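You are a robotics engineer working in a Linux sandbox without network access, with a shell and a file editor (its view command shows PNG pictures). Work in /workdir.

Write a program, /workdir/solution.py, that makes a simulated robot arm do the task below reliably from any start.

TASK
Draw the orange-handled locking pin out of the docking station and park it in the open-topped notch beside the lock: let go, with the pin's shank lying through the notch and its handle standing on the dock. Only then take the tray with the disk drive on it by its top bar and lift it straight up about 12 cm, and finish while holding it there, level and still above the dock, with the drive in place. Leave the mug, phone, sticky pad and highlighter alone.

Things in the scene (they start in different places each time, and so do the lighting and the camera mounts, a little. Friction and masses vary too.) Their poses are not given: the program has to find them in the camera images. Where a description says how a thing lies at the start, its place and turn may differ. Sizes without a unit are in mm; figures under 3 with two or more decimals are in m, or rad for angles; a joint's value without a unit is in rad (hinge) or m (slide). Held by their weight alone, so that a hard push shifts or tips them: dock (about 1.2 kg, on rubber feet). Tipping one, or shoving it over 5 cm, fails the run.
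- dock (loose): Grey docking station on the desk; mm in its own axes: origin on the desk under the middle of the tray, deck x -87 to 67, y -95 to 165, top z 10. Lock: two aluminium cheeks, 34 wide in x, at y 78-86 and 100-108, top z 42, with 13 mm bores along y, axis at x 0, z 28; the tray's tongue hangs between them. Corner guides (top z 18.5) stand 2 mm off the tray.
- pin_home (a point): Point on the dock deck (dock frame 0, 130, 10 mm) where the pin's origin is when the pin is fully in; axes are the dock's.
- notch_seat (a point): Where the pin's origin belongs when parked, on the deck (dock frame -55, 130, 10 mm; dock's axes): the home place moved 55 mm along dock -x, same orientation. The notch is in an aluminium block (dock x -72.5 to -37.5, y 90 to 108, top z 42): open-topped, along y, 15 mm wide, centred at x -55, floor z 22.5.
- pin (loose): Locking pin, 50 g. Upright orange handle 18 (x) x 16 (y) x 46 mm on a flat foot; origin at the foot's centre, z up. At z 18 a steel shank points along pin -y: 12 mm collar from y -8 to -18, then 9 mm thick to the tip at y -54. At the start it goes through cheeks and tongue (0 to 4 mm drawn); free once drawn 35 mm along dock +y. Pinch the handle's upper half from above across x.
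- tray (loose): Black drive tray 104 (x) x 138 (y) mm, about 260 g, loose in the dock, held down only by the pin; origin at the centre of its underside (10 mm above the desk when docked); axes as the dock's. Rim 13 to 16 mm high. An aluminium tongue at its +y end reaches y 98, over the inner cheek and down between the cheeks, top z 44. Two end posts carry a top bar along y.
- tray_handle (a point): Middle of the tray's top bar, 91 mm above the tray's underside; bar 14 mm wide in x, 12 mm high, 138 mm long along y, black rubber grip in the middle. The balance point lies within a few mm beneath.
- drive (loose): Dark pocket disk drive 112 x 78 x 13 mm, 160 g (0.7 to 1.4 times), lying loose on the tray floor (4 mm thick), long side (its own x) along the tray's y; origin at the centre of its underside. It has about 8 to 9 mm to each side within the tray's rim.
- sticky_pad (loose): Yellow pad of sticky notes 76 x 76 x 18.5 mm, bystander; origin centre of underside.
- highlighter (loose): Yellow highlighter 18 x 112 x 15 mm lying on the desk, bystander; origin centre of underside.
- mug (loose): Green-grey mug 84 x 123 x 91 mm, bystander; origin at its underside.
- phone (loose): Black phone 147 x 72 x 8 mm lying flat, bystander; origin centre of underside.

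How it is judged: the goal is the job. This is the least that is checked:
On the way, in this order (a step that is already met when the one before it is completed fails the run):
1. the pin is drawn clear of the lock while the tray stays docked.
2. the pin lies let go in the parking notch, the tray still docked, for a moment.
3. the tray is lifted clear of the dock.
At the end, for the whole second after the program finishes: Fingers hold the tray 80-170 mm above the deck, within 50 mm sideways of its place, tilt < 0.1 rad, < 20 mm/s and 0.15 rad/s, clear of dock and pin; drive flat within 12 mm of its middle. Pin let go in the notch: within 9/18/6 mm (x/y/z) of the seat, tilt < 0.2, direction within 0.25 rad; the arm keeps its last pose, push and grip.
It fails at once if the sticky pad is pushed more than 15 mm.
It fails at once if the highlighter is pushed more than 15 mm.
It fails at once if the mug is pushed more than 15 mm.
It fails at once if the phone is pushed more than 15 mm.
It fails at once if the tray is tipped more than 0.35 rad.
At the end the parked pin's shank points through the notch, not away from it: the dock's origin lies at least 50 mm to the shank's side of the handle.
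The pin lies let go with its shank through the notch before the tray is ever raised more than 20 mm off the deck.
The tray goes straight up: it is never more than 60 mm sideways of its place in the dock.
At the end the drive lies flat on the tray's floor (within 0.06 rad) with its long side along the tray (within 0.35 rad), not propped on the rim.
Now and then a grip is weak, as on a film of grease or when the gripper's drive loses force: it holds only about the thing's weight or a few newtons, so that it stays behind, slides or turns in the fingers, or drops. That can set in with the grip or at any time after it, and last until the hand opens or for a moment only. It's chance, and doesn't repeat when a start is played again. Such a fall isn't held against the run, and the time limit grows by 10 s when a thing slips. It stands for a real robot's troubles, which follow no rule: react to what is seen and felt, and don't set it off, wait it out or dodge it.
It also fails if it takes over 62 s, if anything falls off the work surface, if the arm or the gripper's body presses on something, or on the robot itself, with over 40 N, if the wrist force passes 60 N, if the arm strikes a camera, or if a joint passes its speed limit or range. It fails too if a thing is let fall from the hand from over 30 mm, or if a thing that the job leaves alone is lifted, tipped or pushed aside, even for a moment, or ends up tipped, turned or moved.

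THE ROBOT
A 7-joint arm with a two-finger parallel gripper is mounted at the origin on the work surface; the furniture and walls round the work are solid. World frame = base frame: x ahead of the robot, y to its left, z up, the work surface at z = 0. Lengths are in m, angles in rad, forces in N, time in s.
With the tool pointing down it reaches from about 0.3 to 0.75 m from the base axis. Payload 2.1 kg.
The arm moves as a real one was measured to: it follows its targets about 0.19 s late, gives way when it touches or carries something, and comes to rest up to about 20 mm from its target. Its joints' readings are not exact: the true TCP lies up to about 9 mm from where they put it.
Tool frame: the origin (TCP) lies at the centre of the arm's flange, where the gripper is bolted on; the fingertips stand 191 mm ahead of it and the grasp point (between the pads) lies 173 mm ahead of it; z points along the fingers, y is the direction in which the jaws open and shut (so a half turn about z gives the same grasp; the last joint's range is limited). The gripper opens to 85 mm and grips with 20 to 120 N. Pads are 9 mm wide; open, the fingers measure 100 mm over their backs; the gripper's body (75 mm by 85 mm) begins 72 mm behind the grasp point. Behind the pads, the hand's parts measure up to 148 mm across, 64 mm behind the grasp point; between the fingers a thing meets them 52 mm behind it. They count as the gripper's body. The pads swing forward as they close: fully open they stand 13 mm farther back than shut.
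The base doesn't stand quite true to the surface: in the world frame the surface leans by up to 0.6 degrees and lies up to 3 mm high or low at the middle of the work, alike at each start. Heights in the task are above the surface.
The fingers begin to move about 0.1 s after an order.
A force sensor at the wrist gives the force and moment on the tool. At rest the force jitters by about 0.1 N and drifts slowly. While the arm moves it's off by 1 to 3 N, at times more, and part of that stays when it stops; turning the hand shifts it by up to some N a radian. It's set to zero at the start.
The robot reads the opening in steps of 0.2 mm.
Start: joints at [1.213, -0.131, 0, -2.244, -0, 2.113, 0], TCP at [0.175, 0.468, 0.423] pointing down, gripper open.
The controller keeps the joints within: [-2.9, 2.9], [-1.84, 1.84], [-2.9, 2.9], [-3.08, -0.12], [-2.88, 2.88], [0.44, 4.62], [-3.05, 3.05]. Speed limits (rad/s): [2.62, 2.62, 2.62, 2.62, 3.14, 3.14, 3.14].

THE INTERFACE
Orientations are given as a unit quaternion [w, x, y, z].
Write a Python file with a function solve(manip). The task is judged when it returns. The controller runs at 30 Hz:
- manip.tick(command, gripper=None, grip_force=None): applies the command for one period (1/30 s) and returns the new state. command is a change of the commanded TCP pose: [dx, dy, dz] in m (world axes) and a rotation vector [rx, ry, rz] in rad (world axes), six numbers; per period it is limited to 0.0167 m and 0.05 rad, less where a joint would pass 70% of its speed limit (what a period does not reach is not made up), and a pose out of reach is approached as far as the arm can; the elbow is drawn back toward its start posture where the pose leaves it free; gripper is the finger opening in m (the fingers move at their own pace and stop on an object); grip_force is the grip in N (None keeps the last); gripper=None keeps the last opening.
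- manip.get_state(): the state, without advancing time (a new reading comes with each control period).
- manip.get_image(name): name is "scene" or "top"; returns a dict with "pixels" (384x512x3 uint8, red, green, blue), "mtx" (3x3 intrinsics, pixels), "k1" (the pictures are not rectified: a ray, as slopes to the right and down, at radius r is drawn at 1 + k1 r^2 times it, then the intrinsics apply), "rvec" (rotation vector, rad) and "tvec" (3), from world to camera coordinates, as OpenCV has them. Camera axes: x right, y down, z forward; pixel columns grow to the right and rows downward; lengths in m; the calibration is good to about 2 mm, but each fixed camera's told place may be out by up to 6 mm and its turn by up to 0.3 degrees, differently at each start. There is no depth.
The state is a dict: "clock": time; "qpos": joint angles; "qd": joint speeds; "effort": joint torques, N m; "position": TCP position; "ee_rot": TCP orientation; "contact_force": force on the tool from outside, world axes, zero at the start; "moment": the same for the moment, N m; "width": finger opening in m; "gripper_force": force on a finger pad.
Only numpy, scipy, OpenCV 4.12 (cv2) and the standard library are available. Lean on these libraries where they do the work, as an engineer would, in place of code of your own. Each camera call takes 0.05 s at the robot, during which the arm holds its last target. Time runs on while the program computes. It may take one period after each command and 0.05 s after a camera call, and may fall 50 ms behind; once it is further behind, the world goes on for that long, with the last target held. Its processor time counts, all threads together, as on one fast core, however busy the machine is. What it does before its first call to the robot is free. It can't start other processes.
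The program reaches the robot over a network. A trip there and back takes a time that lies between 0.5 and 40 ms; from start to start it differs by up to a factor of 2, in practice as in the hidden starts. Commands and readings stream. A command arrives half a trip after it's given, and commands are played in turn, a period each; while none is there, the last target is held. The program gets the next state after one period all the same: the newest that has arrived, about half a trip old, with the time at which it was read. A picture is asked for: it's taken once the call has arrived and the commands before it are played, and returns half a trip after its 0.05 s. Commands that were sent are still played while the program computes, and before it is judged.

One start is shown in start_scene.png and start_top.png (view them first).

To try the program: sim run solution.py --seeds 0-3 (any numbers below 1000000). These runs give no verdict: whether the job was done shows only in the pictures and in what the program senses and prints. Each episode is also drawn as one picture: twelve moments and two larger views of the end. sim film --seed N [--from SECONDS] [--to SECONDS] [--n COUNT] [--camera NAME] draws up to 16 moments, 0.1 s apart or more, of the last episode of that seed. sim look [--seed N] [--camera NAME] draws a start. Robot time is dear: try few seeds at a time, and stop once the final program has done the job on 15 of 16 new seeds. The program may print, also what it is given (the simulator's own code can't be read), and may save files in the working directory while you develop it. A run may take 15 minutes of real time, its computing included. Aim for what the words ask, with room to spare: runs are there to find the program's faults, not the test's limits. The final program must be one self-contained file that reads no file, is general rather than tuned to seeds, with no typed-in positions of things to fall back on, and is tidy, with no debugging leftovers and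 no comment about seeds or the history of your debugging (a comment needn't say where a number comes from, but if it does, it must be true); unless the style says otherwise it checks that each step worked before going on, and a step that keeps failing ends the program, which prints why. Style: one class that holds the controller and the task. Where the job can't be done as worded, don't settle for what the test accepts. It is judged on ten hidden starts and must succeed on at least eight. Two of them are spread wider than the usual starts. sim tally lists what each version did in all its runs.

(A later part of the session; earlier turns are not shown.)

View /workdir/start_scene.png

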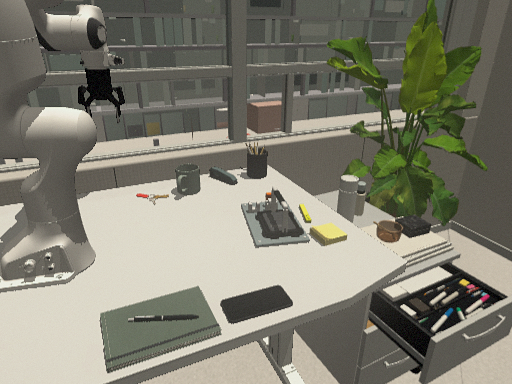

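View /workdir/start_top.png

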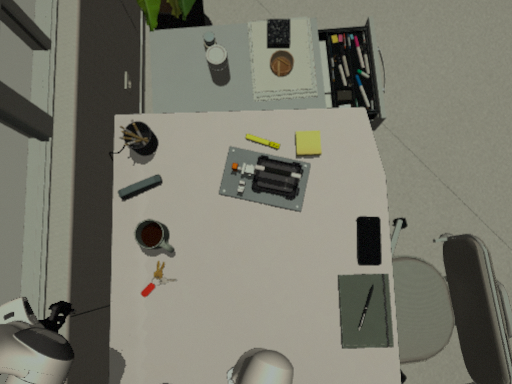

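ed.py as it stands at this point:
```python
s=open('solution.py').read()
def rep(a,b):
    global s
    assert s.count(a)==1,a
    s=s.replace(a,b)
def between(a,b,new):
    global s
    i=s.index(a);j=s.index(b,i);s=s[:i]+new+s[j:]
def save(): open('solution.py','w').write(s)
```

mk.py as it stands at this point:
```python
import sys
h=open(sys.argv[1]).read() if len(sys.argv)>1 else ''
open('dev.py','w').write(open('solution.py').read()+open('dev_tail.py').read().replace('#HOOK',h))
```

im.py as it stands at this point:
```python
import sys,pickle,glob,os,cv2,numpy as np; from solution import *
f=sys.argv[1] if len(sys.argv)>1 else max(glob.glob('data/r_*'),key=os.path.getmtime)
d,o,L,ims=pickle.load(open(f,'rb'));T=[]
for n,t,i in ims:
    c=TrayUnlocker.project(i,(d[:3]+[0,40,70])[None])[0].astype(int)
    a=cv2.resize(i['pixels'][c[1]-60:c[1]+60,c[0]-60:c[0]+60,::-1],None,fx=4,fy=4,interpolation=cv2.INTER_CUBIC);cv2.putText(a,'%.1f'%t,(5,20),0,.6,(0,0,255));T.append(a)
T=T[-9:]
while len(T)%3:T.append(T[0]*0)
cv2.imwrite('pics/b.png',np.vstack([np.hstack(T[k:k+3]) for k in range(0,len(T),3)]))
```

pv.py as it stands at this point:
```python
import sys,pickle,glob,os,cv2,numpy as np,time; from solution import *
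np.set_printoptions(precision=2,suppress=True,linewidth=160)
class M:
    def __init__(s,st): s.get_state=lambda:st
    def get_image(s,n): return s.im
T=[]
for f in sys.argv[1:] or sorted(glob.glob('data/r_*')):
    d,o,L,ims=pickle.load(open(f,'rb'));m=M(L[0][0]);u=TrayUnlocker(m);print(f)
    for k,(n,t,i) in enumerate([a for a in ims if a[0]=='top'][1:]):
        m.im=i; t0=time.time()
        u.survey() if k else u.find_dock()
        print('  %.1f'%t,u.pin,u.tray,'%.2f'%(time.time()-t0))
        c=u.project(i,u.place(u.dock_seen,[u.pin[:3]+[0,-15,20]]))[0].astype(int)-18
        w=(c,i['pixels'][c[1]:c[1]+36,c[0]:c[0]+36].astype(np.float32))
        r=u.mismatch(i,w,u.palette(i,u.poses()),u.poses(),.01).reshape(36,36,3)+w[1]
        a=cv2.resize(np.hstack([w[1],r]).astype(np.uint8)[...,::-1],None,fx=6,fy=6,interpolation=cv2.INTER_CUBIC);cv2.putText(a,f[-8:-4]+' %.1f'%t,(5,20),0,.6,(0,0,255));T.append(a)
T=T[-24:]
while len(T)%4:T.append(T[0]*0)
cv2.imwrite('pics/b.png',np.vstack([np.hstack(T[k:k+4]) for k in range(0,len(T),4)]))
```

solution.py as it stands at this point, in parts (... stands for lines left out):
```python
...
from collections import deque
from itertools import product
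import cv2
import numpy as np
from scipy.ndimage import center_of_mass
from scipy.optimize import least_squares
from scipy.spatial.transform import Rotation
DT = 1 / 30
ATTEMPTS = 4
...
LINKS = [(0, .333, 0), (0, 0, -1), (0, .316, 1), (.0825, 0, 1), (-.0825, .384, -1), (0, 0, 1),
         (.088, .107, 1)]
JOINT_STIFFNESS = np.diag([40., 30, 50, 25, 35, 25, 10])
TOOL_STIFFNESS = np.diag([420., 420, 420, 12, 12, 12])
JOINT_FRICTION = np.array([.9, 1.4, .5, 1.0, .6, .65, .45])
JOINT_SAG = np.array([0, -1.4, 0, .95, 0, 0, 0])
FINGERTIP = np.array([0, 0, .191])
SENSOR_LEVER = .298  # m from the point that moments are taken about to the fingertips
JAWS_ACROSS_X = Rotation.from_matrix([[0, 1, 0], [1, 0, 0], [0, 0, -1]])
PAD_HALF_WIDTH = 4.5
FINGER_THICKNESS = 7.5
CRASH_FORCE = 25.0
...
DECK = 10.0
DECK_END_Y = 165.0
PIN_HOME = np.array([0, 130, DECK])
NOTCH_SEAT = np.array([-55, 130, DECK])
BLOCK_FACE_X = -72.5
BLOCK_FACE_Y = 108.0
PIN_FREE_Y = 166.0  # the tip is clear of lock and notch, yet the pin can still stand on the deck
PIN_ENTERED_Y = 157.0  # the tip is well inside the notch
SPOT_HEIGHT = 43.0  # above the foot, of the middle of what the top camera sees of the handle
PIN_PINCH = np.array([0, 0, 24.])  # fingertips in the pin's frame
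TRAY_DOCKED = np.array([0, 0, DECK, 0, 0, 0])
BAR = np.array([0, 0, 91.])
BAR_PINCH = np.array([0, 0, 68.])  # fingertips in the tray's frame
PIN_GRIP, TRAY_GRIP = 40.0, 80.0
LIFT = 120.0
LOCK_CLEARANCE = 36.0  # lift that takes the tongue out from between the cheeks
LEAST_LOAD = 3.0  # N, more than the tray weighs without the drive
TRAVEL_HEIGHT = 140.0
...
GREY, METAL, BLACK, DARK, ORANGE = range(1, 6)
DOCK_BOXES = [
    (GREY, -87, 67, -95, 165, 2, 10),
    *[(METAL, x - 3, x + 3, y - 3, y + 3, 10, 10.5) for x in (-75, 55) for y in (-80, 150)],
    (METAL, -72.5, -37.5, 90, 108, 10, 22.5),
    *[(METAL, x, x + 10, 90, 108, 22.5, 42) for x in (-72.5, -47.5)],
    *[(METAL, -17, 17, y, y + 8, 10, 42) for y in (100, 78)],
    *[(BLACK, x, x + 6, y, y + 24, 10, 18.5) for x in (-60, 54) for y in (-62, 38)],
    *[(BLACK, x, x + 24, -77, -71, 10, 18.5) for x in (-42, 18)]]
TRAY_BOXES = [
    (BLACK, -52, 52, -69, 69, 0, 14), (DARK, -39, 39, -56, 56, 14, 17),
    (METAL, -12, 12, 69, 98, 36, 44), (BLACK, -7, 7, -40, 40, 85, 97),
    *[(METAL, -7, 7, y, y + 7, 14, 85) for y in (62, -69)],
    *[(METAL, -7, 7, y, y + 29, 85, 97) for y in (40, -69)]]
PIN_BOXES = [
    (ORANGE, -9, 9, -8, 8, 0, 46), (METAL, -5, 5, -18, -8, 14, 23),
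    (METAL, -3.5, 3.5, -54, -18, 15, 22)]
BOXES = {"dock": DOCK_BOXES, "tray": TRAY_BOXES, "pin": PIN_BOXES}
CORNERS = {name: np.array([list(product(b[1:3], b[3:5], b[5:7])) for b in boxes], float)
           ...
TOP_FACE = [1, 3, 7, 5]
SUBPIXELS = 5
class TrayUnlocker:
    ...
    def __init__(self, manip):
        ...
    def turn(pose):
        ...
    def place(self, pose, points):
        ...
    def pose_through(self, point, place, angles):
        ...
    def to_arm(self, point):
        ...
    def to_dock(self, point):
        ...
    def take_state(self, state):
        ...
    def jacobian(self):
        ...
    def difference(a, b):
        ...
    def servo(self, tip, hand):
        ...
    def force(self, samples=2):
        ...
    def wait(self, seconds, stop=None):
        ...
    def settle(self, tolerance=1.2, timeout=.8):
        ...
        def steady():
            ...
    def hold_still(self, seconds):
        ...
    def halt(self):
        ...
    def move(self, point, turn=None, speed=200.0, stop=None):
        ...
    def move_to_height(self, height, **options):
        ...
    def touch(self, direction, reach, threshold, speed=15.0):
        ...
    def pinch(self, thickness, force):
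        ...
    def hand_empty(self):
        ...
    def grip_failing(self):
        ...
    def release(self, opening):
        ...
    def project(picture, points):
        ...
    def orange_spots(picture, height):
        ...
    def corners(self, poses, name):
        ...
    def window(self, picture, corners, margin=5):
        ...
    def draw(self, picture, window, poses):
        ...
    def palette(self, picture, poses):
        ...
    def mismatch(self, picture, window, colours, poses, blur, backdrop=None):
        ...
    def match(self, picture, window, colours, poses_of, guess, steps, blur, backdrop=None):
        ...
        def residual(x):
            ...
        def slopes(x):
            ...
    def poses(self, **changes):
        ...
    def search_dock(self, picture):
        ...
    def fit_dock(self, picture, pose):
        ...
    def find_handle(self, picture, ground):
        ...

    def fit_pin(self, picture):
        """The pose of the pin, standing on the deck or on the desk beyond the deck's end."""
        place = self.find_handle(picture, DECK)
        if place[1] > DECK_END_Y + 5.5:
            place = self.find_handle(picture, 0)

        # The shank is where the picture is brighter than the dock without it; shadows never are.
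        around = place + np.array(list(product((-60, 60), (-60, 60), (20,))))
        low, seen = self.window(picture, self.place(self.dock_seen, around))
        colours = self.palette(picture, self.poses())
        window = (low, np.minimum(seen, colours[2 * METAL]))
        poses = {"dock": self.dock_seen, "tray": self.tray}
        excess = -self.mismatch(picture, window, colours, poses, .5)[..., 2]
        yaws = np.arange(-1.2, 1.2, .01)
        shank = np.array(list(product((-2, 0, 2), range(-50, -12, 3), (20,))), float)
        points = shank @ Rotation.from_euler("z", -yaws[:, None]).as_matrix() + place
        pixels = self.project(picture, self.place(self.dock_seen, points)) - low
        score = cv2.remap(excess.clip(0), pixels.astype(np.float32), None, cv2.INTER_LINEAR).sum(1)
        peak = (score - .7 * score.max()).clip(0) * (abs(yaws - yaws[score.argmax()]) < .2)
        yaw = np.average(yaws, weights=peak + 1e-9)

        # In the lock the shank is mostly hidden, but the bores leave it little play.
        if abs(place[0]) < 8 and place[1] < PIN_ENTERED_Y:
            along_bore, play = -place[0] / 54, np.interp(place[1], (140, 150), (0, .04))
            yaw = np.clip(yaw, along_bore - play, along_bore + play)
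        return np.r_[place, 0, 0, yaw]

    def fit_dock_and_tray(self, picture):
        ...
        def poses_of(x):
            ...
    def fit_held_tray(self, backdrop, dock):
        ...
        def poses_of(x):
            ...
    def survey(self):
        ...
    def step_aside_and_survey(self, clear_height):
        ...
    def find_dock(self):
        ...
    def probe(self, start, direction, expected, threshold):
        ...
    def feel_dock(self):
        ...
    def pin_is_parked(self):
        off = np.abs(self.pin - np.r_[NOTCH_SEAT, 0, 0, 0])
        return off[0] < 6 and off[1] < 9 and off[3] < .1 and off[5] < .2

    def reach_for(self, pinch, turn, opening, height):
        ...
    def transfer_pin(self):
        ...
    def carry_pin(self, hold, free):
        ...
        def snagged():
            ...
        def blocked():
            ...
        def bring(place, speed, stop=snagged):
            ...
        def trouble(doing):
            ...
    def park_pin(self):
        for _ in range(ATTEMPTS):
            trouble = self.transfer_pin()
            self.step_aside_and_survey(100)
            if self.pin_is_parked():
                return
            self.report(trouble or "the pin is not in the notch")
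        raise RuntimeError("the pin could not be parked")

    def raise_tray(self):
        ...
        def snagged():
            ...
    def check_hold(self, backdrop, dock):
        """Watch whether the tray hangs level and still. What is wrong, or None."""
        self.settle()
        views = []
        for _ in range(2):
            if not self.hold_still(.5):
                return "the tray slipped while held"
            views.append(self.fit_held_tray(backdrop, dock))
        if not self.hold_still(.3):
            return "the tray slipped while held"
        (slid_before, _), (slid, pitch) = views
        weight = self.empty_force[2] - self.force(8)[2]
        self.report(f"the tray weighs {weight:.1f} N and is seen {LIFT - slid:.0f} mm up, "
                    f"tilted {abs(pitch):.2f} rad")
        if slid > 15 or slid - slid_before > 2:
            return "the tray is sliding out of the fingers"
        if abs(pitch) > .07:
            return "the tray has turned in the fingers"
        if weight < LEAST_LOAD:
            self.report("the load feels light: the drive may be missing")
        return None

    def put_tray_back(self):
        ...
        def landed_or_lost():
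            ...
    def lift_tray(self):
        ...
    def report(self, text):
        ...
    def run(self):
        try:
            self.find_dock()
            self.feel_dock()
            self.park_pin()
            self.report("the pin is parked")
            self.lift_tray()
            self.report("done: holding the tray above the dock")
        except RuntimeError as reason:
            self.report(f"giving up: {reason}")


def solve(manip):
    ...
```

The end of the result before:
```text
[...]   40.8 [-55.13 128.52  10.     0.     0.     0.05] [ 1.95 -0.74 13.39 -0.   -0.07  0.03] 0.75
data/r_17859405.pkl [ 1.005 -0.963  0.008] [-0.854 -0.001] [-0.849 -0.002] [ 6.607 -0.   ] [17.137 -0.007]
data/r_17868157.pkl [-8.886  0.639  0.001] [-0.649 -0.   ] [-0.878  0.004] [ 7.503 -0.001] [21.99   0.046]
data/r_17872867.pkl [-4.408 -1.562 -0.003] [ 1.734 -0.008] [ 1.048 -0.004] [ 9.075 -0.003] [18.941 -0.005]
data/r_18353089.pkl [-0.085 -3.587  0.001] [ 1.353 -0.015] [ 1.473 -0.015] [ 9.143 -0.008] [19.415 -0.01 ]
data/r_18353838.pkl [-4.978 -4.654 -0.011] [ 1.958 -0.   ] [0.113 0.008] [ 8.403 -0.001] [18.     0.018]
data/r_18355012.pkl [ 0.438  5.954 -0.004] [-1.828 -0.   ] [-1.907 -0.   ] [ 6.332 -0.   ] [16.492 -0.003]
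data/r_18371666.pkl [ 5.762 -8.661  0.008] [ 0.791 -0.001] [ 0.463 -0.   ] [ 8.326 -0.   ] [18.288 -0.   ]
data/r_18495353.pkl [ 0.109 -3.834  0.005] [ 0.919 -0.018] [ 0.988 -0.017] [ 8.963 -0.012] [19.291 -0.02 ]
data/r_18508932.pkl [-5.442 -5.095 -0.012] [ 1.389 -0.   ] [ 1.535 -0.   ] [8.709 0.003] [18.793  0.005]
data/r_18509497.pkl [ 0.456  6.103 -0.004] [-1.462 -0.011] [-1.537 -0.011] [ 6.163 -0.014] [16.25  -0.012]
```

```bash
cd /workdir; cat > e6.py <<'E'
from ed import *
rep("slid - slid_before > 2","slid - slid_before > 2.5")
rep('''            self.report("the pin is parked")\n''',"")
rep('''            if self.pin_is_parked():
                return
''','''            if self.pin_is_parked():
                miss = np.linalg.norm(self.pin[:3] - NOTCH_SEAT)
                self.report(f"the pin is seen parked, {miss:.1f} mm from its seat, "
                            f"turned {abs(self.pin[5]):.2f} rad")
                return
''')
rep(" and off[3] < .1","")
save()
E
python3 e6.py; awk 'length>100' solution.py; sed -n '/-- task$/,$p' solution.py; sim run solution.py --seeds 100-103
```

```text
    # ---------------------------------------------------------------- task

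    def find_dock(self):
        for _ in range(ATTEMPTS):
            picture = self.manip.get_image("top")
            rough = self.search_dock(picture)
            if rough is not None:
                self.dock_seen = self.fit_dock(picture, rough)
                self.survey()
                # The locked pin lies on the bores' axis, 0 to 4 mm drawn.
                self.pin = np.r_[np.clip(self.pin[:3], PIN_HOME, PIN_HOME + (0, 4, 0)), 0, 0, 0]
                return
        raise RuntimeError("the dock is not to be seen")

    def probe(self, start, direction, expected, threshold):
        """Touch a face of the dock and shift the dock's frame so that it reads as expected."""
        axis = np.abs(direction)
        for _ in range(2):
            self.move(start)
            contact = self.touch(direction, abs(axis @ start - expected) + 26, threshold)
            if contact is not None:
                miss = axis * (axis @ contact - expected)
                self.touch_offset += self.turn(self.dock_seen).apply(miss)
                return
        raise RuntimeError("the fingers do not feel the dock where the camera sees it")

    def feel_dock(self):
        """Touch the deck and two faces of the notch block with the shut fingers."""
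        self.opening = 0.0
        self.move((-51, 137, TRAVEL_HEIGHT), Rotation.identity(), speed=230)
        self.probe((-51, 137, DECK + 19), (0, 0, -1), DECK, 2.2)
        self.probe((-51, 135, DECK + 7), (0, -1, 0), BLOCK_FACE_Y + PAD_HALF_WIDTH, 1.2)
        self.move((-56, 121, DECK + 12))
        self.move((-100, 119, DECK + 20))
        self.probe((-100, 99, DECK + 20), (1, 0, 0), BLOCK_FACE_X - FINGER_THICKNESS, 1.2)
        self.move((-88, 105, 70))

    def pin_is_parked(self):
        off = np.abs(self.pin - np.r_[NOTCH_SEAT, 0, 0, 0])
        return off[0] < 6 and off[1] < 9 and off[5] < .2

    def reach_for(self, pinch, turn, opening, height):
        """Bring the open fingers down round a thing. False if they land on something."""
        self.opening = opening
        self.move(np.r_[pinch[:2], height], turn)
        self.wait(.1)
        free = self.force(8)[2]
        if not self.move(pinch, speed=50, stop=lambda: self.force()[2] - free > 7):
            return False
        self.settle()
        return True

    def transfer_pin(self):
        """Take the pin from where it lies to the notch and let go. What went wrong, or None."""
        pinch = self.place(self.pin, PIN_PINCH)
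        if not self.reach_for(pinch, self.turn(self.pin), 36, 72):
            return "the fingers landed on something beside the pin"
        trouble, free = "no firm grip on the pin", self.force(4)
        if self.pinch(18, PIN_GRIP):
            hold = PIN_PINCH + (self.to_dock(self.tip) - pinch) * (0, 1, 1)
            trouble = self.carry_pin(hold, free)
            if not self.hand_empty():
                self.move_to_height(DECK + hold[2], speed=8,
                                    stop=lambda: self.force()[2] - free[2] > 3)
                self.wait(.2)
            self.pin = np.r_[self.to_dock(self.tip)[:2], DECK, 0, 0, 0]
        self.release(36)
        return trouble

    def carry_pin(self, hold, free):
        """Draw the pin, carry it just above the deck and push its shank through the notch.

        `hold` is the fingertips' place on the pin, `free` the force reading without it.
        """
        def snagged():
            return self.grip_failing() or np.hypot(*(self.force(3) - free)[:2]) > 6

        def blocked():
            at_mouth = self.to_dock(self.tip)[1] > PIN_ENTERED_Y
            return snagged() or (at_mouth and self.force(3)[1] - free[1] > .7)

        def bring(place, speed, stop=snagged):
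            return self.move(place + hold, Rotation.identity(), speed, stop)

        def trouble(doing):
            return f"the pin {'slipped' if self.grip_failing() else 'snagged'} while {doing}"

        (x, y, z), (seat_x, seat_y, _) = self.pin[:3], NOTCH_SEAT
        height = DECK + 4
        if abs(x - seat_x) < 8 and y < PIN_ENTERED_Y and abs(self.pin[5]) < .4:
            return None if bring((seat_x, seat_y, height), 25) else trouble("being pushed home")
        if not bring((x, y, height) if z < DECK / 2 else (x, PIN_FREE_Y, DECK + 1), 28):
            return trouble("being drawn")
        self.settle()
        for aside in (0, 4, -4):
            if not bring((seat_x + aside, PIN_FREE_Y, height), 45):
                return trouble("being carried")
            self.settle()
            if bring((seat_x + aside / 2, seat_y, height), 25, blocked):
                return None
            if snagged():
                break
        return trouble("entering the notch")

    def park_pin(self):
        for _ in range(ATTEMPTS):
            trouble = self.transfer_pin()
            self.step_aside_and_survey(100)
            if self.pin_is_parked():
                miss = np.linalg.norm(self.pin[:3] - NOTCH_SEAT)
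                self.report(f"the pin is seen parked, {miss:.1f} mm from its seat, "
                            f"turned {abs(self.pin[5]):.2f} rad")
                return
            self.report(trouble or "the pin is not in the notch")
        raise RuntimeError("the pin could not be parked")

    def raise_tray(self):
        """Lift the pinched tray straight up, slowly at first. What went wrong, or None."""
        def snagged():
            force = self.force(3) - self.empty_force
            return self.grip_failing() or force[2] < -13 or np.hypot(*force[:2]) > 9

        clear = np.r_[self.to_dock(self.goal_tip)[:2], self.tray[2] + LOCK_CLEARANCE]
        for place, speed in ((clear, 28), ((0, 0, DECK + LIFT), 55)):
            if not self.move(place + BAR_PINCH, Rotation.identity(), speed, snagged):
                return f"the tray {'slipped' if self.grip_failing() else 'snagged'} on the way up"
        return None

    def check_hold(self, backdrop, dock):
        """Watch whether the tray hangs level and still. What is wrong, or None."""
        self.settle()
        views = []
        for _ in range(2):
            if not self.hold_still(.5):
                return "the tray slipped while held"
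            views.append(self.fit_held_tray(backdrop, dock))
        if not self.hold_still(.3):
            return "the tray slipped while held"
        (slid_before, _), (slid, pitch) = views
        weight = self.empty_force[2] - self.force(8)[2]
        self.report(f"the tray weighs {weight:.1f} N and is seen {LIFT - slid:.0f} mm up, "
                    f"tilted {abs(pitch):.2f} rad")
        if slid > 15 or slid - slid_before > 2.5:
            return "the tray is sliding out of the fingers"
        if abs(pitch) > .07:
            return "the tray has turned in the fingers"
        if weight < LEAST_LOAD:
            self.report("the load feels light: the drive may be missing")
        return None

    def put_tray_back(self):
        """Lower the tray, if it is still in the hand, until the dock bears it, and let go."""
        def landed_or_lost():
            return self.hand_empty() or self.force(3)[2] - self.empty_force[2] > 1

        docked = DECK + BAR_PINCH[2]
        for height, speed in ((docked + LOCK_CLEARANCE, 80), (docked - 1, 30)):
            if self.to_dock(self.tip)[2] > height:
                if not self.move_to_height(height, speed=speed, stop=landed_or_lost):
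                    break
        self.wait(.15)

    def lift_tray(self):
        self.tray = TRAY_DOCKED  # the guides keep it there until it is first lifted
        for _ in range(ATTEMPTS):
            backdrop = self.manip.get_image("scene")
            dock = self.fit_dock(backdrop, self.dock_seen)
            pinch = self.place(self.tray, BAR_PINCH)
            trouble = "the fingers landed on something beside the bar"
            if self.reach_for(pinch, self.turn(self.tray), 45, TRAVEL_HEIGHT):
                trouble, self.empty_force = "no firm grip on the bar", self.force(6)
                if self.pinch(14, TRAY_GRIP):
                    trouble = self.raise_tray() or self.check_hold(backdrop, dock)
                    if not trouble:
                        return
                    self.put_tray_back()
                self.release(45)
            self.report(trouble)
            self.step_aside_and_survey(TRAVEL_HEIGHT)
            if not self.pin_is_parked():
                self.report("the pin has left its seat")
                self.park_pin()
        raise RuntimeError("the tray could not be lifted and held")

    def report(self, text):
        print(f"{self.state['clock']:5.1f} s: {text}")

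    def run(self):
        try:
            self.find_dock()
            self.feel_dock()
            self.park_pin()
            self.lift_tray()
            self.report("done: holding the tray above the dock")
        except RuntimeError as reason:
            self.report(f"giving up: {reason}")


def solve(manip):
    TrayUnlocker(manip).run()
seed 100: ran (32.27 s, 0.76 s of it while the program computed)
  peaks (forces smoothed over 0.04 s; joint_speed as a share of its limit): {'wrist_N': 8.85, 'joint_speed': 0.27}
  printed:
     21.8 s: the pin is seen parked, 1.1 mm from its seat, turned 0.01 rad
     31.0 s: the tray weighs 4.5 N and is seen 120 mm up, tilted 0.00 rad
     31.0 s: done: holding the tray above the dock
seed 101: ran (42.15 s, 0.86 s of it while the program computed)
  peaks (forces smoothed over 0.04 s; joint_speed as a share of its limit): {'wrist_N': 8.9, 'joint_speed': 0.39}
  printed:
     23.6 s: the pin is seen parked, 1.0 mm from its seat, turned 0.04 rad
     29.0 s: the tray slipped on the way up
     40.8 s: the tray weighs 5.3 N and is seen 120 mm up, tilted 0.01 rad
     40.8 s: done: holding the tray above the dock
seed 102: ran (33.68 s, 0.65 s of it while the program computed)
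  peaks (forces smoothed over 0.04 s; joint_speed as a share of its limit): {'wrist_N': 7.53, 'joint_speed': 0.36}
  printed:
     23.3 s: the pin is seen parked, 0.4 mm from its seat, turned 0.04 rad
     32.4 s: the tray weighs 4.7 N and is seen 121 mm up, tilted 0.00 rad
     32.4 s: done: holding the tray above the dock
seed 103: ran (48.69 s, 1.29 s of it while the program computed)
  peaks (forces smoothed over 0.04 s; joint_speed as a share of its limit): {'wrist_N': 9.22, 'joint_speed': 0.45}
  printed:
     22.4 s: the pin slipped while entering the notch
     30.2 s: the pin is seen parked, 1.2 mm from its seat, turned 0.02 rad
     35.7 s: the tray slipped on the way up
     47.4 s: the tray weighs 4.2 N and is seen 120 mm up, tilted 0.00 rad
     47.4 s: done: holding the tray above the dock
seed 100 drawn, picture: /workdir/pics/film_23_100.png
seed 101 drawn, picture: /workdir/pics/film_23_101.png
seed 102 drawn, picture: /workdir/pics/film_23_102.png
seed 103 drawn, picture: /workdir/pics/film_23_103.png
4 run
```

```bash
cd /workdir; sed -i 's/until the dock bears it, and let go\./until the dock bears it./' solution.py; sim run solution.py --seeds 104-109
```

View /workdir/pics/film_23_103.png

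```text
seed 104: ran (33.45 s, 0.79 s of it while the program computed)
  peaks (forces smoothed over 0.04 s; joint_speed as a share of its limit): {'wrist_N': 10.42, 'joint_speed': 0.29}
  printed:
     23.2 s: the pin is seen parked, 1.1 mm from its seat, turned 0.02 rad
     32.1 s: the tray weighs 4.1 N and is seen 118 mm up, tilted 0.02 rad
     32.1 s: done: holding the tray above the dock
seed 105: ran (32.72 s, 0.54 s of it while the program computed)
  peaks (forces smoothed over 0.04 s; joint_speed as a share of its limit): {'wrist_N': 7.55, 'joint_speed': 0.36}
  printed:
     22.6 s: the pin is seen parked, 0.5 mm from its seat, turned 0.00 rad
     31.4 s: the tray weighs 4.7 N and is seen 121 mm up, tilted 0.00 rad
     31.4 s: done: holding the tray above the dock
seed 106: ran (50.51 s, 1.2 s of it while the program computed)
  peaks (forces smoothed over 0.04 s; joint_speed as a share of its limit): {'wrist_N': 9.3, 'joint_speed': 0.45}
  printed:
     22.4 s: the pin is not in the notch
     30.0 s: the pin slipped while being drawn
     40.3 s: the pin is seen parked, 1.0 mm from its seat, turned 0.02 rad
     49.2 s: the tray weighs 4.9 N and is seen 120 mm up, tilted 0.00 rad
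     49.2 s: done: holding the tray above the dock
seed 107: ran (32.94 s, 0.58 s of it while the program computed)
  peaks (forces smoothed over 0.04 s; joint_speed as a share of its limit): {'wrist_N': 9.53, 'joint_speed': 0.4}
  printed:
     22.8 s: the pin is seen parked, 0.6 mm from its seat, turned 0.08 rad
     31.6 s: the tray weighs 3.6 N and is seen 120 mm up, tilted 0.01 rad
     31.6 s: done: holding the tray above the dock
seed 108: ran (32.32 s, 0.46 s of it while the program computed)
  peaks (forces smoothed over 0.04 s; joint_speed as a share of its limit): {'wrist_N': 9.61, 'joint_speed': 0.34}
  printed:
     22.2 s: the pin is seen parked, 0.9 mm from its seat, turned 0.04 rad
     31.0 s: the tray weighs 4.0 N and is seen 119 mm up, tilted 0.00 rad
     31.0 s: done: holding the tray above the dock
seed 109: ran (32.75 s, 0.68 s of it while the program computed)
  peaks (forces smoothed over 0.04 s; joint_speed as a share of its limit): {'wrist_N': 8.56, 'joint_speed': 0.34}
  printed:
     22.5 s: the pin is seen parked, 0.7 mm from its seat, turned 0.04 rad
     31.4 s: the tray weighs 4.5 N and is seen 120 mm up, tilted 0.00 rad
     31.4 s: done: holding the tray above the dock
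seed 104 drawn, picture: /workdir/pics/film_29_104.png
seed 105 drawn, picture: /workdir/pics/film_29_105.png
seed 106 drawn, picture: /workdir/pics/film_29_106.png
seed 107 drawn, picture: /workdir/pics/film_29_107.png
seed 108 drawn, picture: /workdir/pics/film_29_108.png
seed 109 drawn, picture: /workdir/pics/film_29_109.png
6 run
```

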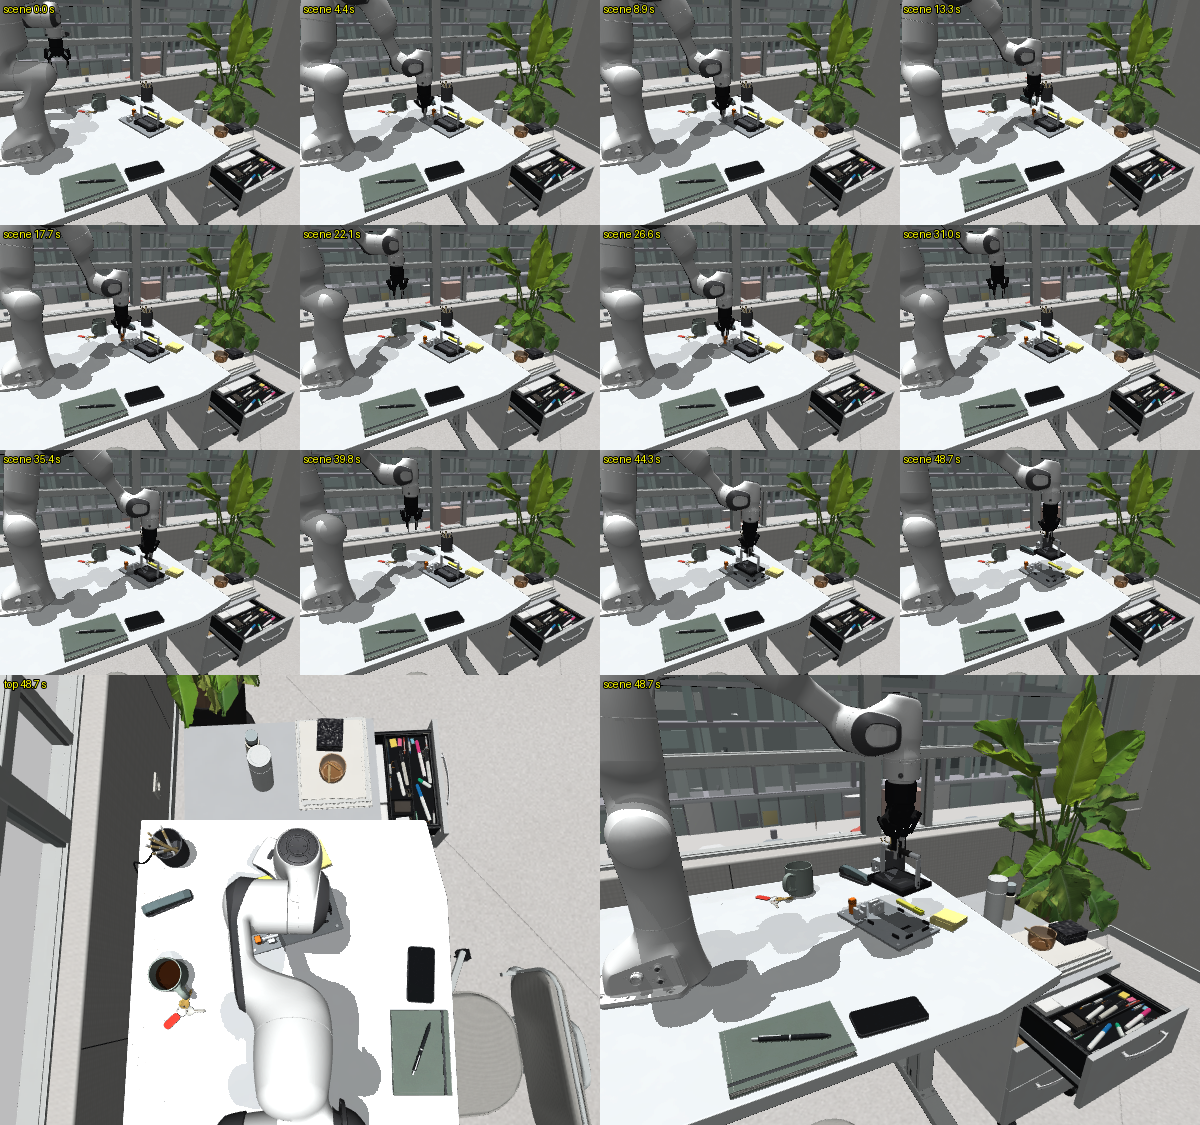

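```bash
cd /workdir; sim film --seed 106 --from 22.6 --to 40.6 --n 2 --camera top | tee o2.txt; cp $(grep -o '/workdir.*png' o2.txt) pics/c.png
cat > h3.txt <<'E'
    def run(s):
        s.find_dock(); s.feel_dock(); print(s.transfer_pin()); s.step_aside_and_survey(100)
E
python3 mk.py h3.txt; sim run dev.py --seeds 106 | tee o.txt; python3 im.py
```

View /workdir/pics/b.png

```text
picture: /workdir/pics/part_0_106.png
seed 106: ran (24.04 s, 0.72 s of it while the program computed)
  peaks (forces smoothed over 0.04 s; joint_speed as a share of its limit): {'wrist_N': 9.3, 'joint_speed': 0.45}
  printed:
    0.0 survey dock [539.54  43.46] 0.329 pin [  0.27 132.95  10.     0.     0.    -0.  ] tray [-0.38 -0.82 10.    0.    0.   -0.  ] cpu 0.32
    offset [7.05 9.01 3.13]
    None
    22.4 survey dock [540.    43.19] 0.325 pin [-55.49 129.63  10.     0.     0.    -0.49] tray [-0.5  -0.74 10.    0.    0.   -0.  ] cpu 0.35
    /workdir/data/r_19585640.pkl
seed 106 drawn, picture: /workdir/pics/film_30_106.png
1 run
```

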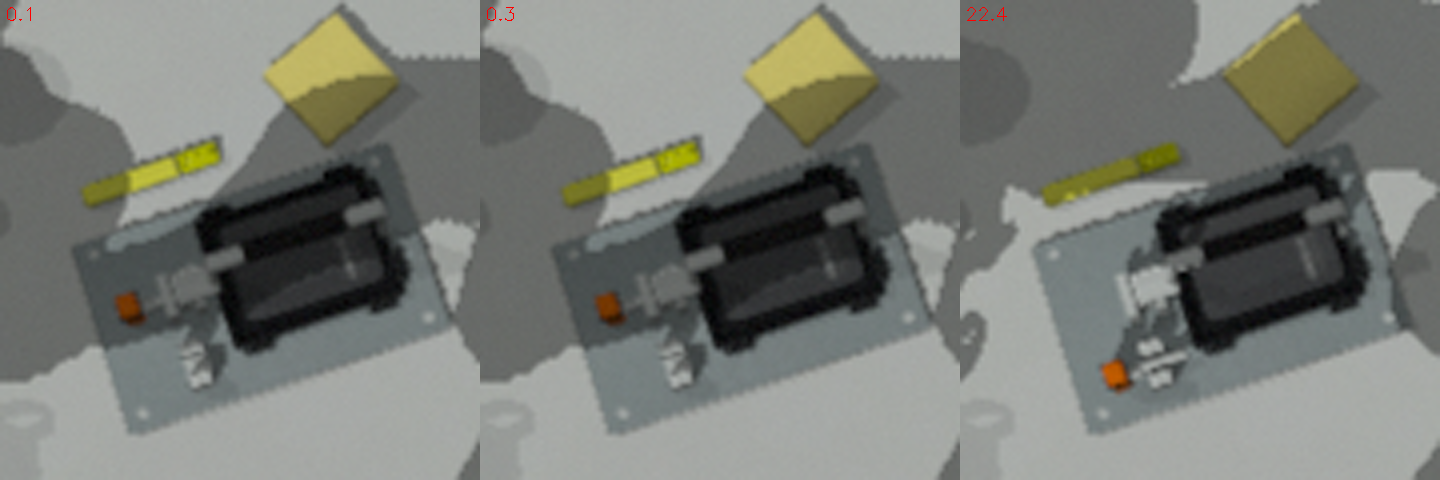

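```bash
cd /workdir; cat > e7.py <<'E'
from ed import *
between("        # The shank is where","        peak = (score",'''        # The shank is a ridge brighter than both its flanks, where the dock has no metal.
        yaws = np.arange(-1.2, 1.2, .01)
        lines = np.array(list(product((-8, -1.5, 1.5, 8), range(-52, -11, 2), (20,))), float)
        points = lines @ Rotation.from_euler("z", -yaws[:, None]).as_matrix() + place
        pixels = self.project(picture, self.place(self.dock_seen, points)).astype(np.float32)
        brightness = np.log(picture["pixels"].mean(2, dtype=np.float32) + 20)
        seen = cv2.remap(brightness, pixels, None, cv2.INTER_LINEAR).reshape(len(yaws), 4, -1)
        ridge = (seen[:, 1:3].mean(1) - seen[:, [0, 3]].max(1)).clip(0, .4)
        axis = points.reshape(len(yaws), 4, -1, 3).mean(1)
        x, y = axis[..., 0], axis[..., 1]
        for material, x0, x1, y0, y1, _, _ in DOCK_BOXES:
            if material == METAL:
                ridge[(x0 - 2 < x) & (x < x1 + 2) & (y0 - 2 < y) & (y < y1 + 2)] = 0
        score = ridge.sum(1)
''')
save()
E
python3 e7.py; sed 's/^        peak = (score/        print("     score %.2f rival %.2f"%(score.max(),score[abs(yaws-yaws[score.argmax()])>.25].max()),end="")\n&/' solution.py > soldbg.py; sed 's/from solution/from soldbg/; s/,u.tray,.%.2f.%(time.time()-t0)//' pv.py > pv2.py; python3 pv2.py | grep -v '  0\.[0-9] \['
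```

```text
data/r_16748267.pkl
     score 2.06 rival 0.25  17.5 [ -1.08 133.47  10.     0.     0.     0.02]
     score 3.30 rival 0.25  31.4 [-55.07 129.53  10.     0.     0.     0.04]
data/r_17859405.pkl
     score 1.64 rival 0.50  24.3 [-54.71 129.68  10.     0.     0.     0.02]
data/r_17868157.pkl
     score 4.85 rival 0.32  22.2 [-55.08 161.89  10.     0.     0.     0.19]
     score 2.65 rival 0.31  32.3 [-54.06 131.03  10.     0.     0.     0.01]
data/r_17872867.pkl
     score 0.78 rival 0.15  23.4 [-54.72 129.02  10.     0.     0.     0.03]
     score 1.10 rival 0.22  31.5 [-60.67 127.43  10.     0.     0.     0.24]
     score 1.06 rival 0.20  39.3 [-56.08 130.51  10.     0.     0.    -0.04]
data/r_17881854.pkl
     score 4.48 rival 0.65  22.0 [-57.07 157.75  10.     0.     0.    -0.01]
     score 4.81 rival 0.57  31.3 [-56.07 172.72   0.     0.     0.    -0.  ]
     score 4.91 rival 0.42  38.8 [-58.87 172.68   0.     0.     0.     0.04]
     score 4.84 rival 0.84  46.7 [-60.15 172.46  -0.     0.     0.     0.04]
data/r_18184971.pkl
     score 4.74 rival 0.77  20.0 [-32.26 164.38  10.     0.     0.    -0.33]
data/r_18185908.pkl
     score 5.20 rival 0.24  20.2 [-56.13 167.92  10.     0.     0.     0.02]
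data/r_18353089.pkl
     score 2.61 rival 0.36  22.4 [-54.73 130.28  10.     0.     0.     0.02]
data/r_18353838.pkl
     score 1.82 rival 0.30  22.5 [-55.97 129.52  10.     0.     0.     0.04]
data/r_18355012.pkl
     score 1.24 rival 0.56  22.3 [-55.48 128.81  10.     0.     0.     0.03]
data/r_18371666.pkl
     score 2.44 rival 0.60  23.1 [-54.66 129.83  10.     0.     0.     0.03]
     score 2.39 rival 0.56  31.8 [-54.64 129.69  10.     0.     0.     0.03]
data/r_18495353.pkl
     score 2.72 rival 0.40  22.4 [-54.8  130.24  10.     0.     0.     0.02]
     score 2.72 rival 0.31  33.4 [-54.73 130.03  10.     0.     0.     0.02]
data/r_18508932.pkl
     score 3.58 rival 0.35  20.2 [-32.55 165.66  10.     0.     0.     0.05]
     score 1.93 rival 0.27  31.0 [-54.77 129.98  10.     0.     0.    -0.  ]
     score 1.98 rival 0.25  42.5 [-54.62 129.89  10.     0.     0.    -0.  ]
data/r_18509497.pkl
     score 1.01 rival 0.58  22.7 [-55.36 128.97  10.     0.     0.     0.03]
     score 1.11 rival 0.58  33.0 [-55.28 128.55  10.     0.     0.     0.04]
     score 1.12 rival 0.61  40.8 [-55.13 128.54  10.     0.     0.     0.03]
data/r_19585640.pkl
     score 2.48 rival 0.88  22.4 [-55.55 129.47  10.     0.     0.     0.01]
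```

```bash
cd /workdir; cat > e8.py <<'E'
from ed import *
between("        peak = (score","        yaw = np.average",'''        # Faint evidence does not outweigh the direction in which the pin was left.
        best = np.argmax(score - np.minimum(2 * abs(yaws - self.pin[5]), .8))
        peak = (score - .7 * score[best]).clip(0) * (abs(yaws - yaws[best]) < .15)
''')
save()
E
python3 e8.py; python3 pv.py data/r_17872867.pkl data/r_19585640.pkl data/r_18184971.pkl; sim run solution.py --seeds 200-207 | tee f1.txt
```

```text
data/r_17872867.pkl
  0.1 [  0. 130.  10.   0.   0.   0.] [-0.36 -1.04 10.    0.    0.   -0.  ] 0.82
  23.4 [-54.72 129.02  10.     0.     0.     0.03] [-0.2  -0.81 10.    0.    0.    0.  ] 0.62
  31.5 [-60.69 127.43  10.     0.     0.     0.24] [-0.24 -1.06 10.    0.    0.   -0.  ] 0.43
  39.3 [-56.11 130.55  10.     0.     0.    -0.04] [-0.27 -1.23 10.    0.    0.    0.  ] 0.38
data/r_19585640.pkl
  0.3 [  0.   132.91  10.     0.     0.     0.  ] [-0.36 -0.79 10.    0.    0.   -0.  ] 1.06
  22.4 [-55.55 129.47  10.     0.     0.     0.01] [-0.4 -0.7 10.   0.   0.   0. ] 0.93
data/r_18184971.pkl
  0.2 [  0. 130.  10.   0.   0.   0.] [-0.26  0.36 10.    0.    0.    0.  ] 0.97
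  20.0 [-32.26 164.38  10.     0.     0.    -0.33] [-0.39  0.29 10.    0.    0.    0.  ] 0.57
seed 200: ran (33.14 s, 0.82 s of it while the program computed)
  peaks (forces smoothed over 0.04 s; joint_speed as a share of its limit): {'wrist_N': 8.48, 'joint_speed': 0.32}
  printed:
     22.8 s: the pin is seen parked, 0.3 mm from its seat, turned 0.01 rad
     31.8 s: the tray weighs 5.1 N and is seen 121 mm up, tilted 0.00 rad
     31.8 s: done: holding the tray above the dock
seed 201: ran (40.31 s, 0.99 s of it while the program computed)
  peaks (forces smoothed over 0.04 s; joint_speed as a share of its limit): {'wrist_N': 9.71, 'joint_speed': 0.39}
  printed:
     18.2 s: the pin slipped while being drawn
     30.1 s: the pin is seen parked, 1.1 mm from its seat, turned 0.01 rad
     39.0 s: the tray weighs 4.3 N and is seen 120 mm up, tilted 0.00 rad
     39.0 s: done: holding the tray above the dock
seed 202: ran (32.57 s, 0.82 s of it while the program computed)
  peaks (forces smoothed over 0.04 s; joint_speed as a share of its limit): {'wrist_N': 8.25, 'joint_speed': 0.28}
  printed:
     22.3 s: the pin is seen parked, 0.7 mm from its seat, turned 0.02 rad
     31.3 s: the tray weighs 4.8 N and is seen 118 mm up, tilted 0.02 rad
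     31.3 s: done: holding the tray above the dock
seed 203: ran (33.5 s, 0.65 s of it while the program computed)
  peaks (forces smoothed over 0.04 s; joint_speed as a share of its limit): {'wrist_N': 9.0, 'joint_speed': 0.32}
  printed:
     23.0 s: the pin is seen parked, 1.3 mm from its seat, turned 0.05 rad
     32.2 s: the tray weighs 4.6 N and is seen 120 mm up, tilted 0.00 rad
     32.2 s: done: holding the tray above the dock
seed 204: ran (40.86 s, 0.84 s of it while the program computed)
  peaks (forces smoothed over 0.04 s; joint_speed as a share of its limit): {'wrist_N': 8.19, 'joint_speed': 0.33}
  printed:
     19.1 s: the pin slipped while being carried
     30.7 s: the pin is seen parked, 0.5 mm from its seat, turned 0.01 rad
     39.5 s: the tray weighs 4.2 N and is seen 120 mm up, tilted 0.00 rad
     39.5 s: done: holding the tray above the dock
seed 205: ran (34.37 s, 0.66 s of it while the program computed)
  peaks (forces smoothed over 0.04 s; joint_speed as a share of its limit): {'wrist_N': 8.25, 'joint_speed': 0.36}
  printed:
     24.0 s: the pin is seen parked, 1.2 mm from its seat, turned 0.04 rad
     33.1 s: the tray weighs 5.5 N and is seen 121 mm up, tilted 0.00 rad
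     33.1 s: done: holding the tray above the dock
seed 206: ran (40.27 s, 0.78 s of it while the program computed)
  peaks (forces smoothed over 0.04 s; joint_speed as a share of its limit): {'wrist_N': 9.35, 'joint_speed': 0.34}
  printed:
     18.0 s: the pin slipped while being drawn
     30.1 s: the pin is seen parked, 1.2 mm from its seat, turned 0.00 rad
     39.0 s: the tray weighs 3.8 N and is seen 119 mm up, tilted 0.00 rad
     39.0 s: done: holding the tray above the dock
seed 207: ran (33.56 s, 0.52 s of it while the program computed)
  peaks (forces smoothed over 0.04 s; joint_speed as a share of its limit): {'wrist_N': 10.67, 'joint_speed': 0.38}
  printed:
     23.4 s: the pin is seen parked, 1.2 mm from its seat, turned 0.02 rad
     32.2 s: the tray weighs 5.1 N and is seen 122 mm up, tilted 0.00 rad
     32.2 s: done: holding the tray above the dock
seed 200 drawn, picture: /workdir/pics/film_38_200.png
seed 201 drawn, picture: /workdir/pics/film_38_201.png
seed 202 drawn, picture: /workdir/pics/film_38_202.png
seed 203 drawn, picture: /workdir/pics/film_38_203.png
seed 204 drawn, picture: /workdir/pics/film_38_204.png
seed 205 drawn, picture: /workdir/pics/film_38_205.png
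seed 206 drawn, picture: /workdir/pics/film_38_206.png
seed 207 drawn, picture: /workdir/pics/film_38_207.png
8 run
```

```bash
cd /workdir; sim run solution.py --seeds 208-215 | tee f2.txt | grep -v drawn,; sim tally; python3 - <<'E'
import re,cv2,numpy as np
T=[]
for f in re.findall(r'/workdir/pics/\S+png',open('f1.txt').read()+open('f2.txt').read()):
    a=cv2.resize(cv2.imread(f)[815:995,810:1020],None,fx=2,fy=2,interpolation=cv2.INTER_CUBIC);cv2.putText(a,f[-7:-4],(5,20),0,.6,(0,0,255));T.append(a)
cv2.imwrite('pics/b.png',np.vstack([np.hstack(T[k:k+4]) for k in range(0,16,4)]))
E
```

View /workdir/pics/b.png

```text
seed 208: ran (40.9 s, 0.97 s of it while the program computed)
  peaks (forces smoothed over 0.04 s; joint_speed as a share of its limit): {'wrist_N': 9.12, 'joint_speed': 0.37}
  printed:
     19.2 s: the pin slipped while being carried
     25.9 s: no firm grip on the pin
     32.6 s: no firm grip on the pin
     39.4 s: no firm grip on the pin
     39.4 s: giving up: the pin could not be parked
seed 209: ran (40.08 s, 1.02 s of it while the program computed)
  peaks (forces smoothed over 0.04 s; joint_speed as a share of its limit): {'wrist_N': 9.39, 'joint_speed': 0.27}
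  printed:
     17.6 s: the pin slipped while being drawn
     29.9 s: the pin is seen parked, 0.5 mm from its seat, turned 0.01 rad
     38.8 s: the tray weighs 4.7 N and is seen 108 mm up, tilted 0.00 rad
     38.8 s: done: holding the tray above the dock
seed 210: ran (40.03 s, 0.82 s of it while the program computed)
  peaks (forces smoothed over 0.04 s; joint_speed as a share of its limit): {'wrist_N': 9.79, 'joint_speed': 0.4}
  printed:
     17.7 s: the pin slipped while being drawn
     29.8 s: the pin is seen parked, 0.4 mm from its seat, turned 0.00 rad
     38.7 s: the tray weighs 4.1 N and is seen 122 mm up, tilted 0.00 rad
     38.7 s: done: holding the tray above the dock
seed 211: ran (33.06 s, 0.68 s of it while the program computed)
  peaks (forces smoothed over 0.04 s; joint_speed as a share of its limit): {'wrist_N': 9.63, 'joint_speed': 0.4}
  printed:
     22.9 s: the pin is seen parked, 0.5 mm from its seat, turned 0.03 rad
     31.8 s: the tray weighs 5.4 N and is seen 118 mm up, tilted 0.00 rad
     31.8 s: done: holding the tray above the dock
seed 212: ran (33.66 s, 0.6 s of it while the program computed)
  peaks (forces smoothed over 0.04 s; joint_speed as a share of its limit): {'wrist_N': 8.44, 'joint_speed': 0.31}
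  printed:
     23.4 s: the pin is seen parked, 0.8 mm from its seat, turned 0.02 rad
     32.4 s: the tray weighs 5.4 N and is seen 120 mm up, tilted 0.01 rad
     32.4 s: done: holding the tray above the dock
seed 213: ran (33.51 s, 0.5 s of it while the program computed)
  peaks (forces smoothed over 0.04 s; joint_speed as a share of its limit): {'wrist_N': 8.3, 'joint_speed': 0.37}
  printed:
     23.3 s: the pin is seen parked, 0.9 mm from its seat, turned 0.00 rad
     32.2 s: the tray weighs 4.8 N and is seen 119 mm up, tilted 0.01 rad
     32.2 s: done: holding the tray above the dock
seed 214: ran (41.04 s, 1.09 s of it while the program computed)
  peaks (forces smoothed over 0.04 s; joint_speed as a share of its limit): {'wrist_N': 11.06, 'joint_speed': 0.42}
  printed:
     19.0 s: the pin slipped while being drawn
     31.0 s: the pin is seen parked, 1.2 mm from its seat, turned 0.02 rad
     39.7 s: the tray weighs 4.2 N and is seen 118 mm up, tilted 0.00 rad
     39.7 s: done: holding the tray above the dock
seed 215: ran (48.18 s, 1.55 s of it while the program computed)
  peaks (forces smoothed over 0.04 s; joint_speed as a share of its limit): {'wrist_N': 9.87, 'joint_speed': 0.43}
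  printed:
     20.6 s: the pin slipped while being carried
     31.1 s: the pin snagged while entering the notch
     38.8 s: the pin snagged while being pushed home
     46.6 s: the pin snagged while being pushed home
     46.6 s: giving up: the pin could not be parked
8 run
version 1, grab.py: 4 runs, on seeds 0-3; peak wrist force 0 N, highest fall 0 mm, largest shift of a thing to be left alone 0 mm
version 2, exp1.py: 1 runs, on seeds 0; peak wrist force 10 N, highest fall 0 mm, largest shift of a thing to be left alone 0 mm
version 3, dev.py: 1 runs, on seeds 0; peak wrist force 7 N, highest fall 0 mm, largest shift of a thing to be left alone 0 mm
version 4, dev.py: 4 runs, on seeds 1-4; peak wrist force 11 N, highest fall 1 mm, largest shift of a thing to be left alone 0 mm
version 5, dev.py: 2 runs, on seeds 1-2; peak wrist force 9 N, highest fall 1 mm, largest shift of a thing to be left alone 0 mm
version 6, dev.py: 4 runs, on seeds 1,5-7; peak wrist force 10 N, highest fall 0 mm, largest shift of a thing to be left alone 0 mm
version 7, dev.py: 3 runs, on seeds 5-7; peak wrist force 10 N, highest fall 77 mm, largest shift of a thing to be left alone 0 mm
version 8, solution.py: 4 runs, on seeds 100-103; peak wrist force 9 N, highest fall 0 mm, largest shift of a thing to be left alone 0 mm
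version 9, solution.py: 6 runs, on seeds 104-109; peak wrist force 10 N, highest fall 0 mm, largest shift of a thing to be left alone 0 mm
version 10, dev.py: 1 runs, on seeds 106; peak wrist force 9 N, highest fall 0 mm, largest shift of a thing to be left alone 0 mm
version 11, solution.py as it stands: 16 runs, on seeds 200-215; peak wrist force 11 N, highest fall 0 mm, largest shift of a thing to be left alone 0 mm
```

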